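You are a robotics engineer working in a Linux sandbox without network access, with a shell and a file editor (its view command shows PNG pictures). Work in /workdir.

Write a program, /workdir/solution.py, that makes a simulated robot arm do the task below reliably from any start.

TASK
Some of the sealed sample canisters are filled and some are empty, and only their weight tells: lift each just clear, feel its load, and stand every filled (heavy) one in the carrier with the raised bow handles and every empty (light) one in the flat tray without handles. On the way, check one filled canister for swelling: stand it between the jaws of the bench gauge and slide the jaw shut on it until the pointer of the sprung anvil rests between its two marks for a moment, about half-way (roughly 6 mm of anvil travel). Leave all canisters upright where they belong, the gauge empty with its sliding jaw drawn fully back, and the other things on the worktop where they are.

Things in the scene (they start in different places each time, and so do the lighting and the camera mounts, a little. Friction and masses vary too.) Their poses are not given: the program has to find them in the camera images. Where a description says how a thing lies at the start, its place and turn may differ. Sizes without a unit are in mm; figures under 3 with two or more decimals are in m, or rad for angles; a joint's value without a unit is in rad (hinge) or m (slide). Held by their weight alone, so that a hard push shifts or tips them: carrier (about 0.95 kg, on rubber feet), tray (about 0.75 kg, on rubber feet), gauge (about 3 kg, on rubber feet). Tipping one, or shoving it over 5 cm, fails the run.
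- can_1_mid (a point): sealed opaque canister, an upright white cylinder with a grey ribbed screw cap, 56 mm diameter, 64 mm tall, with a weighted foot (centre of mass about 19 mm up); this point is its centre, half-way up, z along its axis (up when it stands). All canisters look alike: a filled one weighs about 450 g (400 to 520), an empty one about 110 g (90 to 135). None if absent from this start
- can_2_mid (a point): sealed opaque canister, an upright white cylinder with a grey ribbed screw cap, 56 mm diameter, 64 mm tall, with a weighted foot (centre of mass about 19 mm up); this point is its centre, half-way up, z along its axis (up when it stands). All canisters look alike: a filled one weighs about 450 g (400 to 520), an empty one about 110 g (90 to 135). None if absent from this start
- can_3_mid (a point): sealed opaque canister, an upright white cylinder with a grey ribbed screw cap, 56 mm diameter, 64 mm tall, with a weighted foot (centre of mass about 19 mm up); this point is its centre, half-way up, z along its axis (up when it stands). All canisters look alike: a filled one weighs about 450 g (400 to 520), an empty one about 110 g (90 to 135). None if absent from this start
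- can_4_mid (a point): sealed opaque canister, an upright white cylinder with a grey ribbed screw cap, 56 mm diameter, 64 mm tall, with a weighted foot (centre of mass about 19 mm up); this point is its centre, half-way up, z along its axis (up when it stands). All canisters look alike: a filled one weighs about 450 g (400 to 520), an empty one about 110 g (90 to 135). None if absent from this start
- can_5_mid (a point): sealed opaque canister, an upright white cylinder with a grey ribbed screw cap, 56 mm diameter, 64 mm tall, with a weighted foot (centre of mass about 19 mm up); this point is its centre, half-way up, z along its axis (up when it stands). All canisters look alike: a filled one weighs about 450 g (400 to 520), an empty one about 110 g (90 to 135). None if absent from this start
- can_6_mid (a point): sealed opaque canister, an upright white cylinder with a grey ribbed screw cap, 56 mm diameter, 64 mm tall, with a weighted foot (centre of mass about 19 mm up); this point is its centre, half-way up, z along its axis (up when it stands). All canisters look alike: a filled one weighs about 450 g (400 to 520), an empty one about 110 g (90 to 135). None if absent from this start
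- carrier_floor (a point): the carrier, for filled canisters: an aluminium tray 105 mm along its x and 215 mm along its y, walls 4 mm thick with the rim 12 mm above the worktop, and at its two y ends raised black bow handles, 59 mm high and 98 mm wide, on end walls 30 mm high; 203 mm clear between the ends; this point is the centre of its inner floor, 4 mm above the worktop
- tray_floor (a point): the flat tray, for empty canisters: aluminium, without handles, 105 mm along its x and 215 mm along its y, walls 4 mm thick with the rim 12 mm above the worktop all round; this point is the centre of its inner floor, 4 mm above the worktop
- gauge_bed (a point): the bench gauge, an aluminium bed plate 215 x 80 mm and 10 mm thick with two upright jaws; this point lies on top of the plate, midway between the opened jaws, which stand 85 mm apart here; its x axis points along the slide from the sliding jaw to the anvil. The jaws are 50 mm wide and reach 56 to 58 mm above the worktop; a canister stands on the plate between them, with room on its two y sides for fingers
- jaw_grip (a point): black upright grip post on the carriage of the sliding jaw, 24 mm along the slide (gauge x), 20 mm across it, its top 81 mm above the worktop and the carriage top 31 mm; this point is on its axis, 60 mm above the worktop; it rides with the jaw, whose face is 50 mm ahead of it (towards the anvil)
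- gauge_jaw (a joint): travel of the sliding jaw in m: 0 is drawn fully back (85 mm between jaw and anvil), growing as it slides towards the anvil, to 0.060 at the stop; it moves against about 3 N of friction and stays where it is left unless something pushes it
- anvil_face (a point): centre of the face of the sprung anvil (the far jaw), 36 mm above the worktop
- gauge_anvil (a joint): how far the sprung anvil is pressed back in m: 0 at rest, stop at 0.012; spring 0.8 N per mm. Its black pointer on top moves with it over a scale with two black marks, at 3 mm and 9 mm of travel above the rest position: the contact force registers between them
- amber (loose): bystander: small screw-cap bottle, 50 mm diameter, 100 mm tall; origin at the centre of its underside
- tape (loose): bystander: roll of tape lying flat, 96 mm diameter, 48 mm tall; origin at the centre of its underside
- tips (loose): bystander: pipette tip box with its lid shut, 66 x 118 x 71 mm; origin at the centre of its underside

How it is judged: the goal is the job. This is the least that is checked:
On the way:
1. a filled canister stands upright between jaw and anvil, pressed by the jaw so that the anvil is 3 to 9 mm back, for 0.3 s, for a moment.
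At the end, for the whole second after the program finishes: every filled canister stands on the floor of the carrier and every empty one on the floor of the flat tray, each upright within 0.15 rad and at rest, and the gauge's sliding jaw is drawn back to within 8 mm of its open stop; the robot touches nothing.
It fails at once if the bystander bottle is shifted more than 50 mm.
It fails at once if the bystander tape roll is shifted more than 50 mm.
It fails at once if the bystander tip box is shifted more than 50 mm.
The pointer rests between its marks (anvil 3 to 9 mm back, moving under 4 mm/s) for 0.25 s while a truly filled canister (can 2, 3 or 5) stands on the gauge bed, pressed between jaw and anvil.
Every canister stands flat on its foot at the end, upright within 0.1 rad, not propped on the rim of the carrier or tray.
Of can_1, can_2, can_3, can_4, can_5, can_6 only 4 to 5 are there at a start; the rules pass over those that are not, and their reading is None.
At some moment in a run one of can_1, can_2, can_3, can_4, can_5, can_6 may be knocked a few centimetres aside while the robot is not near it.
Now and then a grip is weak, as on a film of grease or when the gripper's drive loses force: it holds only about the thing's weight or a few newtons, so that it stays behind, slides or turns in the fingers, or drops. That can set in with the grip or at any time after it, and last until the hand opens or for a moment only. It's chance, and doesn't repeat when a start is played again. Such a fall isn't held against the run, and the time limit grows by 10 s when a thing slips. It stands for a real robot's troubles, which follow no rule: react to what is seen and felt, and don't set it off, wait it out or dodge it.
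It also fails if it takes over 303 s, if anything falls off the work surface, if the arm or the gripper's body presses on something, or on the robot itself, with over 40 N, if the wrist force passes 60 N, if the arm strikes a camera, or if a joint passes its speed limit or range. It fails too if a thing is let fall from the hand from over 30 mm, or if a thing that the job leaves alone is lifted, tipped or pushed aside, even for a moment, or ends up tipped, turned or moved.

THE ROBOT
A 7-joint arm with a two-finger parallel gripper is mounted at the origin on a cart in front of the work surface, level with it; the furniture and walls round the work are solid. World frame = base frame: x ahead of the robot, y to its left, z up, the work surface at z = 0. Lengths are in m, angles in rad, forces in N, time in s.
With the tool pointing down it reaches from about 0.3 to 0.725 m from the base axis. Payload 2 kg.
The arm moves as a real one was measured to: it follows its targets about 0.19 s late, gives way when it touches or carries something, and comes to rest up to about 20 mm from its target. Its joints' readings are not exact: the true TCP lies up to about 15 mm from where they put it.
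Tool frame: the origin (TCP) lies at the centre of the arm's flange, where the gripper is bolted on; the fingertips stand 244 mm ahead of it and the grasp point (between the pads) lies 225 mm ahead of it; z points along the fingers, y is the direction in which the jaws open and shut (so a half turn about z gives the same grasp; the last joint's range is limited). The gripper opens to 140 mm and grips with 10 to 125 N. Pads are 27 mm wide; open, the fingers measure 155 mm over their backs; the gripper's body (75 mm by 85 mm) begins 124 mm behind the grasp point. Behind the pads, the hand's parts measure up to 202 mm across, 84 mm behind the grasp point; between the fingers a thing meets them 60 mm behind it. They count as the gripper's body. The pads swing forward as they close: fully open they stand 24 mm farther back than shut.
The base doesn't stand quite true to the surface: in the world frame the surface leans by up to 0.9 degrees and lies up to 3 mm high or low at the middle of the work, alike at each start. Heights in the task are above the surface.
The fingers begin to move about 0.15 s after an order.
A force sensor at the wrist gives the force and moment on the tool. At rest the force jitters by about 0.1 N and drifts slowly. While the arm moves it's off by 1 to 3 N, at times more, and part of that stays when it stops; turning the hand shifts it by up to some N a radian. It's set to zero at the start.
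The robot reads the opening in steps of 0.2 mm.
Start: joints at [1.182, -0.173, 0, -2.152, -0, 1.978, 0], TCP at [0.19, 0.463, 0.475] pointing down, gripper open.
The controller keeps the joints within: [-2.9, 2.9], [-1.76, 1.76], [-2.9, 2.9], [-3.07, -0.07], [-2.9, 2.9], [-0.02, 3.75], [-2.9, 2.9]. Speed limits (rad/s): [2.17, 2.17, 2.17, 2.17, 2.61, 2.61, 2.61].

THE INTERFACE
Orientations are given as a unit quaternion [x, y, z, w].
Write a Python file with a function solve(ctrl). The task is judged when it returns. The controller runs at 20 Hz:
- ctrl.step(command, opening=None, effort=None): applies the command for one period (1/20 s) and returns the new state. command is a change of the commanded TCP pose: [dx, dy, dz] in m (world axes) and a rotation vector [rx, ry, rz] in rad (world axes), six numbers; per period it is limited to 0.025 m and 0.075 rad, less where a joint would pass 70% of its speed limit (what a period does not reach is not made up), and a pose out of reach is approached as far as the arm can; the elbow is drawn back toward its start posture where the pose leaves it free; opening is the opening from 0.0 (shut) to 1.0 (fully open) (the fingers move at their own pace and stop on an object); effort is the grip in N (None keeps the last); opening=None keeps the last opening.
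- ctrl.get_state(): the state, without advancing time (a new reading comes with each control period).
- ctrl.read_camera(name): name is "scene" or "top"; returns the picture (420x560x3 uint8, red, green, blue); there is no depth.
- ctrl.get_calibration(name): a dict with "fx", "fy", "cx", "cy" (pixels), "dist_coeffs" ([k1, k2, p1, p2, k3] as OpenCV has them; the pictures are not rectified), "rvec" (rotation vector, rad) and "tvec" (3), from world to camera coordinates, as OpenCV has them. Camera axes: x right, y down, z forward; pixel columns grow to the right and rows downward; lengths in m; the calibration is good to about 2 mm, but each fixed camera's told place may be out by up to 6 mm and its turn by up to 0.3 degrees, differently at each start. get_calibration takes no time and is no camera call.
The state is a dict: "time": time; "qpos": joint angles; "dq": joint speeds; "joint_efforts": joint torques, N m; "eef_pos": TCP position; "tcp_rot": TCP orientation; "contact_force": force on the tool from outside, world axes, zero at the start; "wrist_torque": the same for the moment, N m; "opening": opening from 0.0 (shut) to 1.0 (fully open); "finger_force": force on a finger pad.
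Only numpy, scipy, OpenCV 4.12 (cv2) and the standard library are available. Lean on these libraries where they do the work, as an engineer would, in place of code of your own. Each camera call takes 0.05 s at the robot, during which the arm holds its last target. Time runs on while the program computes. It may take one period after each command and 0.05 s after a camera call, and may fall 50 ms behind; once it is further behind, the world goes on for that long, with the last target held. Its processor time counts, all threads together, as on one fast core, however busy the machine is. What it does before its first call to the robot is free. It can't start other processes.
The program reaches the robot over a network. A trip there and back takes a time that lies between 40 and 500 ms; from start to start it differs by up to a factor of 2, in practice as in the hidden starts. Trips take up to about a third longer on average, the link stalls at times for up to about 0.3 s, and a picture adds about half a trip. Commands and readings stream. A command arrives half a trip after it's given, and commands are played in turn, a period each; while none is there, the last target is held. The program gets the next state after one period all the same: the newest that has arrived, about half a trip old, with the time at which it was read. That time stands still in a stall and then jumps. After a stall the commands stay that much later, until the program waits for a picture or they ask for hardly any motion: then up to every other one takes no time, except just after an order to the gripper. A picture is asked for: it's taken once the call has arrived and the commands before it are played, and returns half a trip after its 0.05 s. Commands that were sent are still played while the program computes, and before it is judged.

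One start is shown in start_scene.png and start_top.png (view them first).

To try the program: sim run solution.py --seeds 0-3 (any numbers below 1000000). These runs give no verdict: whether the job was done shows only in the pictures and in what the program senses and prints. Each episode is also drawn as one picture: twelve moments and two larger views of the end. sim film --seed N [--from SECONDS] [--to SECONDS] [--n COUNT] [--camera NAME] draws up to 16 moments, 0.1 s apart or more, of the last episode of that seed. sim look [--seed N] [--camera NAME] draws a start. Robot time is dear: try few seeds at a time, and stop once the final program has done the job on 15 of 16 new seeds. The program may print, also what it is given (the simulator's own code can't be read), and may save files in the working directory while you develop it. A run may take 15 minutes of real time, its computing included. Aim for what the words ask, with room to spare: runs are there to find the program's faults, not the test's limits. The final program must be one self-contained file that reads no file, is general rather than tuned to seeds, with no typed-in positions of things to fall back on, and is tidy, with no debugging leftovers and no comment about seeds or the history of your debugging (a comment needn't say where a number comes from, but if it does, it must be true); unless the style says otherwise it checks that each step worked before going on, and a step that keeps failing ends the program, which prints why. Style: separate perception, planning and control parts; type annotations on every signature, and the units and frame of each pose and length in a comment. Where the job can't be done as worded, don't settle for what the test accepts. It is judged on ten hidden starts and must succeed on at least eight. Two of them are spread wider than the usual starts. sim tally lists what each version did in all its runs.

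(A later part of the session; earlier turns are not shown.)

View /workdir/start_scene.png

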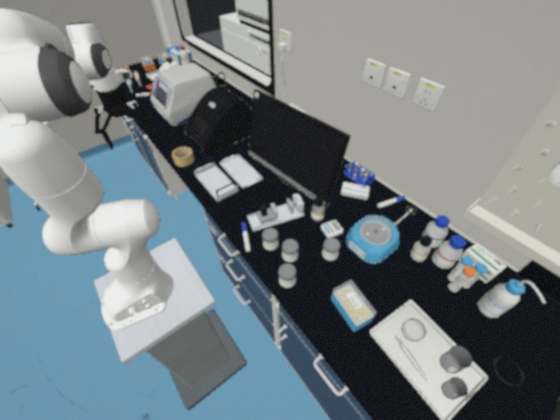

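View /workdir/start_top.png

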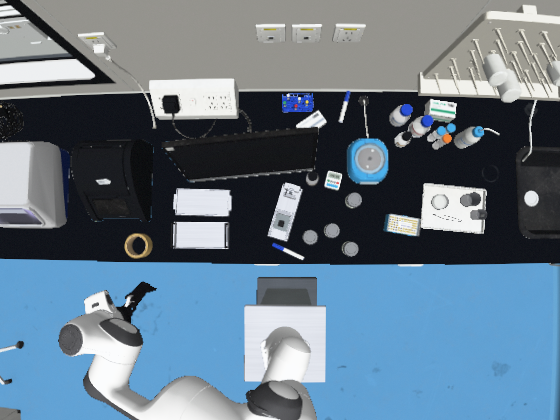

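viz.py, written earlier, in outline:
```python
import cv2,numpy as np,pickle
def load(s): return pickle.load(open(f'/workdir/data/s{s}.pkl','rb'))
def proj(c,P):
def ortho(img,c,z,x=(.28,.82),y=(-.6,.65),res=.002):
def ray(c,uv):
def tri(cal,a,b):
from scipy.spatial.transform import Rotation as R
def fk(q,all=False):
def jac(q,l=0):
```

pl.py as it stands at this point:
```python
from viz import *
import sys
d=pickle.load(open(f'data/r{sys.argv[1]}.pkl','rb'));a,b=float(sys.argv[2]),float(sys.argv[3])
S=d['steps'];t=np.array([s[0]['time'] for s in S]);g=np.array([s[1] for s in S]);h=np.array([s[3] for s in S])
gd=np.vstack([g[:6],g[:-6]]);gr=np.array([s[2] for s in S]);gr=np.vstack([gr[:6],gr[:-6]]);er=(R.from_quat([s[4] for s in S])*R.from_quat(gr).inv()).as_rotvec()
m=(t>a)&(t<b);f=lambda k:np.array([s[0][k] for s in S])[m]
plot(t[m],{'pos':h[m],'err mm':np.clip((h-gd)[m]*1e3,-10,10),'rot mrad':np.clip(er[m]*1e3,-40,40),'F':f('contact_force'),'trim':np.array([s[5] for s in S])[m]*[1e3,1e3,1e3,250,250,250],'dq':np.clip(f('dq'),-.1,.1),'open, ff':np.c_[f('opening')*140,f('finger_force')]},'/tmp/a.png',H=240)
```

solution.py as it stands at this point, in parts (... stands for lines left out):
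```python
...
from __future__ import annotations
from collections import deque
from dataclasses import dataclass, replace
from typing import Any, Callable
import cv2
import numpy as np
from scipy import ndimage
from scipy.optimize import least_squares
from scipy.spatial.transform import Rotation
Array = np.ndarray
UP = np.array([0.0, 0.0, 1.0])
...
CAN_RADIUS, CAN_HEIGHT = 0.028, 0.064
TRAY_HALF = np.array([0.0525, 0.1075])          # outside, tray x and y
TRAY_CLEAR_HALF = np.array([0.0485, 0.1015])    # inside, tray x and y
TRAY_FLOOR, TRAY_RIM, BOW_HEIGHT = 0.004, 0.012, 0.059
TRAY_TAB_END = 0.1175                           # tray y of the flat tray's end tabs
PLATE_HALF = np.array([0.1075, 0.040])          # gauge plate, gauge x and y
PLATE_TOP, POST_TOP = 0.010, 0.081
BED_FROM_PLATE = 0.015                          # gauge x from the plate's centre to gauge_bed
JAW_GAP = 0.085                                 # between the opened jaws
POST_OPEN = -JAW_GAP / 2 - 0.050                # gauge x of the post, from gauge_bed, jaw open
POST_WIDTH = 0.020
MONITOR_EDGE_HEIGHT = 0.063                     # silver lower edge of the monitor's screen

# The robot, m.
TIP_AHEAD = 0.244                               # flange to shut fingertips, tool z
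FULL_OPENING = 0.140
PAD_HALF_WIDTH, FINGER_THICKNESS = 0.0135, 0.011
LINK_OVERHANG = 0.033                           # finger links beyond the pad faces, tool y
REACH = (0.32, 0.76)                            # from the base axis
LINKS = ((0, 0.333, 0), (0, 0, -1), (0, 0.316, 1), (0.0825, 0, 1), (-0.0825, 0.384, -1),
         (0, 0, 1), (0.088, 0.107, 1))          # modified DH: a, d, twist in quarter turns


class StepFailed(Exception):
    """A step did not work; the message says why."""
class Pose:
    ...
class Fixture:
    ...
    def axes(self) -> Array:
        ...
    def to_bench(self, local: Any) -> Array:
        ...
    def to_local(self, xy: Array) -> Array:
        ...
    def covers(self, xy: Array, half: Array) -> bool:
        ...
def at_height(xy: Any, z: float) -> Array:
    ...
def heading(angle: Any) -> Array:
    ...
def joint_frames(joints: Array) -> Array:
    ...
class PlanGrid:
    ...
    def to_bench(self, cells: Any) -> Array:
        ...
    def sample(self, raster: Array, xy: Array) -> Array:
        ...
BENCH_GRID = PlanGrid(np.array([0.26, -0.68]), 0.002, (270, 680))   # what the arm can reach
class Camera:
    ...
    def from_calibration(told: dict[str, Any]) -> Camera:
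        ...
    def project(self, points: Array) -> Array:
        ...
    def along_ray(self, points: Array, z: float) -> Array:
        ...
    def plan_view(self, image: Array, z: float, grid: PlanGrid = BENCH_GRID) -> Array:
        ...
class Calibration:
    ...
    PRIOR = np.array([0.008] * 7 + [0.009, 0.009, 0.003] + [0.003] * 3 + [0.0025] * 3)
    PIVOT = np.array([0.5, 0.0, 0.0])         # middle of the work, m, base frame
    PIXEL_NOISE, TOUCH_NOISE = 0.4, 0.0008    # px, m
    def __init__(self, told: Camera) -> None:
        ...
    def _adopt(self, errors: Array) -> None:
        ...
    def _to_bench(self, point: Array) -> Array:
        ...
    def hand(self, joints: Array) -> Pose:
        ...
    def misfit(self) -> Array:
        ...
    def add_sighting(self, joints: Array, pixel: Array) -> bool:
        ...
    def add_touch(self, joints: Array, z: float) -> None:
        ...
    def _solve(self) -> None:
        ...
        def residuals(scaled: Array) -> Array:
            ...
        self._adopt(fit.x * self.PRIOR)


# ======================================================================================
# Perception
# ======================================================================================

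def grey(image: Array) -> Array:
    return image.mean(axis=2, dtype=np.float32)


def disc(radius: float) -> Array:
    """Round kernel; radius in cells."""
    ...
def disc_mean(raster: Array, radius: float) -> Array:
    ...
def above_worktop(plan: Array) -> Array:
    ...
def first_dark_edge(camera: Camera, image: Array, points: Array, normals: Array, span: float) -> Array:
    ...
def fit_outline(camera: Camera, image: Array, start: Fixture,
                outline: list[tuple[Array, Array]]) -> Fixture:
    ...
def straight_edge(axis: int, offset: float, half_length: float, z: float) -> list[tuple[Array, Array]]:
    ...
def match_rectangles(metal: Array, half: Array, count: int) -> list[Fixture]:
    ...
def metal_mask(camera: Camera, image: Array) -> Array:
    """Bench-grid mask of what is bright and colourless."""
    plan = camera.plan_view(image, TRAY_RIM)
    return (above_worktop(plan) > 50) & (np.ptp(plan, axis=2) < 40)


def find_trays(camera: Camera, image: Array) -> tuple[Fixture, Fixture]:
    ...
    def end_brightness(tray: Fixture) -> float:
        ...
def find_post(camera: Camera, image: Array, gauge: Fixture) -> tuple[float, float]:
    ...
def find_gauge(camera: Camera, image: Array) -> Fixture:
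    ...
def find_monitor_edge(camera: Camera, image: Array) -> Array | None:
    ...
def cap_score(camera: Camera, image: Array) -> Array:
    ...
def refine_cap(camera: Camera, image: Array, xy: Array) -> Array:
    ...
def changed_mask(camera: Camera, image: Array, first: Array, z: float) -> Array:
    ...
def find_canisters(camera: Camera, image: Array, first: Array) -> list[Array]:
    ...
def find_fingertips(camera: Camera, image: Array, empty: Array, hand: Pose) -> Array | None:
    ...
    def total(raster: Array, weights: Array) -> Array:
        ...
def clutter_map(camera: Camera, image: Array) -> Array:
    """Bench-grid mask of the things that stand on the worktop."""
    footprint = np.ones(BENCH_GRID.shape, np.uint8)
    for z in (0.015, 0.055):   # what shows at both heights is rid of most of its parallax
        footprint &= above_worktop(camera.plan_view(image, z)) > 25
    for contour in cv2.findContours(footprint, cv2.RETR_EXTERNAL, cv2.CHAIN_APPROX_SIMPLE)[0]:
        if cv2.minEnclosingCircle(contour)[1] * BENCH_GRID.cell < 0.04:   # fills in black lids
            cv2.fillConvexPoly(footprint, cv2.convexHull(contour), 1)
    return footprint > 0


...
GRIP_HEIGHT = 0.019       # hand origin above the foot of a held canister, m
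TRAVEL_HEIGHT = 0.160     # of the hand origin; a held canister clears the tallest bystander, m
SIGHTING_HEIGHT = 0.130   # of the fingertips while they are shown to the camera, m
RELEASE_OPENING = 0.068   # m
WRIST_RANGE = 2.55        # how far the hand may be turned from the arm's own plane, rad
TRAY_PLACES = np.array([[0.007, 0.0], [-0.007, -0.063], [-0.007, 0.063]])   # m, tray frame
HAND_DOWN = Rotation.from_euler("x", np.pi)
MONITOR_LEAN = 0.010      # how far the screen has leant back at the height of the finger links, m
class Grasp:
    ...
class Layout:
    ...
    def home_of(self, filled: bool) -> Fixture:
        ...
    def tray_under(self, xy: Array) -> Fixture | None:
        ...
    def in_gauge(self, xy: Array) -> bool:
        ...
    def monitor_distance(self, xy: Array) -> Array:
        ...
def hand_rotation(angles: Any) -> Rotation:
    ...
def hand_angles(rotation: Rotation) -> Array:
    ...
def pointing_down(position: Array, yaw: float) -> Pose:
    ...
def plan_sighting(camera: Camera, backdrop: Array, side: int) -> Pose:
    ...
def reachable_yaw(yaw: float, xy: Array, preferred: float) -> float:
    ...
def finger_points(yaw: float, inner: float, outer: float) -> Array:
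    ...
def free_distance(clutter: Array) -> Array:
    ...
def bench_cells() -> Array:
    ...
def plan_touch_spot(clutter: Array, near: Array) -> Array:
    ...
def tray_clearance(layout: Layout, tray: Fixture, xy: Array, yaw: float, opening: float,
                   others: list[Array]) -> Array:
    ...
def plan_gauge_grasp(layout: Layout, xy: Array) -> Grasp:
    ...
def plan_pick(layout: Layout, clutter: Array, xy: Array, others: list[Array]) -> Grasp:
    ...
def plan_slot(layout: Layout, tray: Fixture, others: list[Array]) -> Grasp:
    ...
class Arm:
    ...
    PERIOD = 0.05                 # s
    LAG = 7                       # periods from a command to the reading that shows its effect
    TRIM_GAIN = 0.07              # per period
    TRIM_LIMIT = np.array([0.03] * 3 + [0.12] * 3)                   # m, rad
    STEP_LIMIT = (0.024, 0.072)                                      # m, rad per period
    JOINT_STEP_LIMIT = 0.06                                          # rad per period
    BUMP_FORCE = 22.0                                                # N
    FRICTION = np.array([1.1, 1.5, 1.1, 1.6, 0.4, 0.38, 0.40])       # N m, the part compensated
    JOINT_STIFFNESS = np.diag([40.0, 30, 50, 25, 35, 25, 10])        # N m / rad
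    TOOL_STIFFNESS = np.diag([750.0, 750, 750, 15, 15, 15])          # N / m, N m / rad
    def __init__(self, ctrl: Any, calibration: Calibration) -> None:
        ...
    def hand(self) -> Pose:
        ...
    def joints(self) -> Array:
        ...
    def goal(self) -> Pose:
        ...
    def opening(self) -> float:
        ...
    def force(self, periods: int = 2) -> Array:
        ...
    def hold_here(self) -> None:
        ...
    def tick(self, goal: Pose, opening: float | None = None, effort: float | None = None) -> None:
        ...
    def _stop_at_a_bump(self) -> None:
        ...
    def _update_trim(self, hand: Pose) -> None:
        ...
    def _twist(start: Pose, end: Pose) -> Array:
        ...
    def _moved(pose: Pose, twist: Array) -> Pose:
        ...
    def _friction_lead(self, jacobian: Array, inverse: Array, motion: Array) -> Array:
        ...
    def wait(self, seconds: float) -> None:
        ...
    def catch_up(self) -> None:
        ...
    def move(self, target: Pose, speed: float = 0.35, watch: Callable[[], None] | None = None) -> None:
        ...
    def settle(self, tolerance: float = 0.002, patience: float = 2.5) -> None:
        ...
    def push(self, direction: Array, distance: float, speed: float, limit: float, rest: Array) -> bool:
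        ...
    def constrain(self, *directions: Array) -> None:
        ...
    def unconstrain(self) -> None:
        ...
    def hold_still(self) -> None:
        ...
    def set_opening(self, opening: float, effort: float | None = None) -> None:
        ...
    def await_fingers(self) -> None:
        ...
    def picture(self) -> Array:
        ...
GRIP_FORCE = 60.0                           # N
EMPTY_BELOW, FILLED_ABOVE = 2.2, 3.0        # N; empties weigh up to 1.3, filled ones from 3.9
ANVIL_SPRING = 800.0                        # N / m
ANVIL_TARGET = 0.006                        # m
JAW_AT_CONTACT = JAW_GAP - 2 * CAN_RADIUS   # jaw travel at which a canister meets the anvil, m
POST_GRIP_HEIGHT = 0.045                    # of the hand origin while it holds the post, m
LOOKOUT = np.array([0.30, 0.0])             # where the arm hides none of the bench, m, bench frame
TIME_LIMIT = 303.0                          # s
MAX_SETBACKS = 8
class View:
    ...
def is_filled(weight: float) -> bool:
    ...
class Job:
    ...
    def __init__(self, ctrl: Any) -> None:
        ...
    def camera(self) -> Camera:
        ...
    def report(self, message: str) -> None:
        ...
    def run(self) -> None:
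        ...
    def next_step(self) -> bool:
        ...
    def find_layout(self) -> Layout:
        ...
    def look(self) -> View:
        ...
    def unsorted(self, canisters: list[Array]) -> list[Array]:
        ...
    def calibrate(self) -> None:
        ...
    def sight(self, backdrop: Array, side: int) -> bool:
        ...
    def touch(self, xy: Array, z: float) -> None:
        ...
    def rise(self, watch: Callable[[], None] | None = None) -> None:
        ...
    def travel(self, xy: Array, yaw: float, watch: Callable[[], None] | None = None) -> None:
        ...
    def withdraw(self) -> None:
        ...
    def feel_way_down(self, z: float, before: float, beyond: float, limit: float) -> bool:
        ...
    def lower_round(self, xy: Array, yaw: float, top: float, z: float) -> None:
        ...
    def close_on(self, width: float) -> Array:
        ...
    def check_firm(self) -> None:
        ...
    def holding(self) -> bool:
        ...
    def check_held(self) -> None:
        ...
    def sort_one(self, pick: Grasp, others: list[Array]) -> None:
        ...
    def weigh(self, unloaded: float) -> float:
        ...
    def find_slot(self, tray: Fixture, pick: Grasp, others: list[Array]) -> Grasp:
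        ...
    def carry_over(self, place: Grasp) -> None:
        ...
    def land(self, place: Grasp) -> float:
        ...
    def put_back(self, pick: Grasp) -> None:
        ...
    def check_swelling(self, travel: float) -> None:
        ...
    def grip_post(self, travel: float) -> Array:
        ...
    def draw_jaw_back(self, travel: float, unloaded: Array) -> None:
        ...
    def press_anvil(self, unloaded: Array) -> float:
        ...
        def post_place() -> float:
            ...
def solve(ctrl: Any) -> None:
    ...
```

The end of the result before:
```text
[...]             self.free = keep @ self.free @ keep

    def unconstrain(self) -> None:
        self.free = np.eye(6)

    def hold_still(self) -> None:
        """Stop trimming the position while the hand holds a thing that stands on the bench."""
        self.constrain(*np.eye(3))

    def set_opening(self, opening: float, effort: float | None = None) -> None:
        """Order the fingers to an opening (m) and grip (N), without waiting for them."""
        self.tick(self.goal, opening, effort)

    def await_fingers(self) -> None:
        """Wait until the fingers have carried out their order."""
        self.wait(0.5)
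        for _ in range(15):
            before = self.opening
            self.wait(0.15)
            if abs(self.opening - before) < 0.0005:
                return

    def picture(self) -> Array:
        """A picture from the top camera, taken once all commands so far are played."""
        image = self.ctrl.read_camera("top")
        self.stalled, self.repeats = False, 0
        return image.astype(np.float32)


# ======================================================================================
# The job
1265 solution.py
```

```bash
cd /workdir; python3 - <<'E'
s=open('solution.py').read()
def rep(a,b):
    global s
    assert s.count(a)==1,(s.count(a),a)
    s=s.replace(a,b)
rep('''        footprint &= above_worktop(camera.plan_view(image, z)) > 25
''','''        plan = camera.plan_view(image, z)
        excess = above_worktop(plan)
        sharp = cv2.morphologyEx(excess, cv2.MORPH_GRADIENT, disc(4)) > 30   # glare is dim and smooth
        footprint &= (excess > GLARE) | ((excess > 30) & sharp)
''')
rep("(above_worktop(plan) > 50)","(above_worktop(plan) > GLARE)")
rep('''def grey(image''','''GLARE = 75   # grey levels by which a reflection may brighten the worktop


def grey(image''')
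rep("REACH = (0.32, 0.76)","REACH = (0.32, 0.79)")
open('solution.py','w').write(s)
E
cat > tq.py <<'E'
from viz import load
from solution import *
L=[];old={}
for s in range(64):
    d=load(s);cam=Camera.from_calibration(d['cal']['top']);im=np.mean(d['img']['top'],0).astype(np.float32)
    c,tr=find_trays(cam,im);g=find_gauge(cam,im);lay=Layout(c,tr,g,None);S=cap_score(cam,im)
    pk=np.argwhere((S>.3)&(S==cv2.dilate(S,disc(22))));sc=np.array([S[tuple(p)] for p in pk if .32<np.linalg.norm(BENCH_GRID.to_bench(p))<.79])
    cans=find_canisters(cam,im,im);cl=cl0=clutter_map(cam,im);rem=list(cans);cle=[]
    while rem:
        p=max([plan_pick(lay,cl,x,[]) for x in rem],key=lambda g:g.clearance);cle.append(round(p.clearance*1e3));rem=[x for x in rem if x is not p.xy];cl=cl&(np.linalg.norm(bench_cells()-p.xy,axis=-1)>.037)
    m=metal_mask(cam,im).astype(np.float32);loc=np.mgrid[-.12:.09:.004,-.037:.037:.004].reshape(2,-1).T
    print(s,len(cans),'%.2f %.2f'%(sc[sc>.6].min(),sc[sc<.6].max()),min(cle),'fill %.2f'%BENCH_GRID.sample(m,g.to_bench(loc)).mean(),'%.2f'%g.yaw,end=' | ' if s%3<2 else '\n')
    if s in(24,41,46,6,20,0,35,48,59,15,55,37):
        v=cam.plan_view(im,.03).astype(np.uint8).copy();v[cl0,0]=v[cl0,0]//2+127;v[cl0,1:]//=2;L.append(v[::-1,::-1][20:250,30:660])
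cv2.imwrite('/tmp/a.png',np.vstack([np.hstack(L[i:i+3]) for i in range(0,12,3)])[...,::-1])
E
python3 tq.py; grep -c '' solution.py; grep -E '^(def|class) ' solution.py | cut -d'(' -f1 | sort | uniq -d
```

View /tmp/a.png

```text
0 4 0.81 0.38 26 fill 0.97 -0.31 | 1 4 0.90 0.34 27 fill 0.97 0.06 | 2 5 0.81 0.35 26 fill 0.97 -0.41
3 4 0.78 0.35 25 fill 0.97 -0.43 | 4 5 0.77 0.37 25 fill 0.97 0.25 | 5 5 0.76 0.39 27 fill 0.97 0.23
6 4 0.85 0.49 25 fill 0.96 0.02 | 7 5 0.83 0.38 29 fill 0.97 0.27 | 8 4 0.82 0.45 27 fill 0.96 0.21
9 4 0.80 0.49 26 fill 0.97 -0.29 | 10 5 0.81 0.47 28 fill 0.96 -0.08 | 11 4 0.80 0.38 26 fill 0.97 0.29
12 4 0.82 0.34 26 fill 0.97 0.14 | 13 4 0.80 0.38 14 fill 0.97 0.05 | 14 5 0.80 0.37 25 fill 0.97 0.14
15 4 0.72 0.37 26 fill 0.96 0.11 | 16 4 0.86 0.39 22 fill 0.97 0.01 | 17 5 0.85 0.44 24 fill 0.96 -0.36
18 5 0.87 0.38 22 fill 0.97 0.16 | 19 4 0.77 0.41 25 fill 0.96 0.02 | 20 4 0.81 0.34 29 fill 0.97 0.29
21 5 0.80 0.38 25 fill 0.95 0.15 | 22 4 0.78 0.37 26 fill 0.97 -0.49 | 23 5 0.78 0.47 26 fill 0.96 0.15
24 5 0.76 0.41 26 fill 0.97 -0.26 | 25 5 0.87 0.38 26 fill 0.95 0.38 | 26 4 0.78 0.49 27 fill 0.96 -0.02
27 4 0.83 0.39 27 fill 0.97 -0.02 | 28 5 0.81 0.38 27 fill 0.96 0.07 | 29 5 0.89 0.39 22 fill 0.97 -0.43
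30 4 0.86 0.40 26 fill 0.96 0.16 | 31 5 0.75 0.34 25 fill 0.97 0.21 | 32 4 0.79 0.51 25 fill 0.97 0.12
33 5 0.86 0.35 25 fill 0.97 0.43 | 34 5 0.80 0.39 27 fill 0.96 -0.04 | 35 4 0.86 0.34 26 fill 0.96 -0.29
36 4 0.87 0.41 26 fill 0.96 -0.09 | 37 4 0.83 0.35 20 fill 0.97 -0.13 | 38 4 0.78 0.48 25 fill 0.95 0.06
39 5 0.87 0.39 26 fill 0.97 -0.16 | 40 5 0.78 0.39 9 fill 0.95 -0.18 | 41 4 0.79 0.35 27 fill 0.96 0.21
42 4 0.86 0.37 26 fill 0.95 0.55 | 43 4 0.78 0.40 27 fill 0.97 0.04 | 44 5 0.86 0.38 26 fill 0.97 -0.20
45 4 0.79 0.36 25 fill 0.96 0.01 | 46 5 0.79 0.34 27 fill 0.96 0.11 | 47 5 0.81 0.35 25 fill 0.96 0.66
48 5 0.86 0.35 13 fill 0.97 0.28 | 49 5 0.85 0.51 26 fill 0.96 0.06 | 50 4 0.82 0.49 25 fill 0.97 -0.16
51 4 0.87 0.35 25 fill 0.97 -0.21 | 52 5 0.81 0.49 26 fill 0.97 -0.15 | 53 4 0.90 0.39 29 fill 0.97 0.08
54 5 0.83 0.48 27 fill 0.95 -0.00 | 55 5 0.84 0.35 25 fill 0.96 0.16 | 56 5 0.87 0.34 25 fill 0.97 0.12
57 5 0.78 0.35 25 fill 0.97 -0.05 | 58 5 0.82 0.36 27 fill 0.96 -0.19 | 59 4 0.84 0.45 16 fill 0.97 0.39
60 4 0.88 0.36 29 fill 0.95 0.39 | 61 4 0.78 0.38 25 fill 0.96 0.18 | 62 5 0.84 0.44 26 fill 0.97 -0.07
63 5 0.78 0.36 28 fill 0.96 -0.09 | 1271
```

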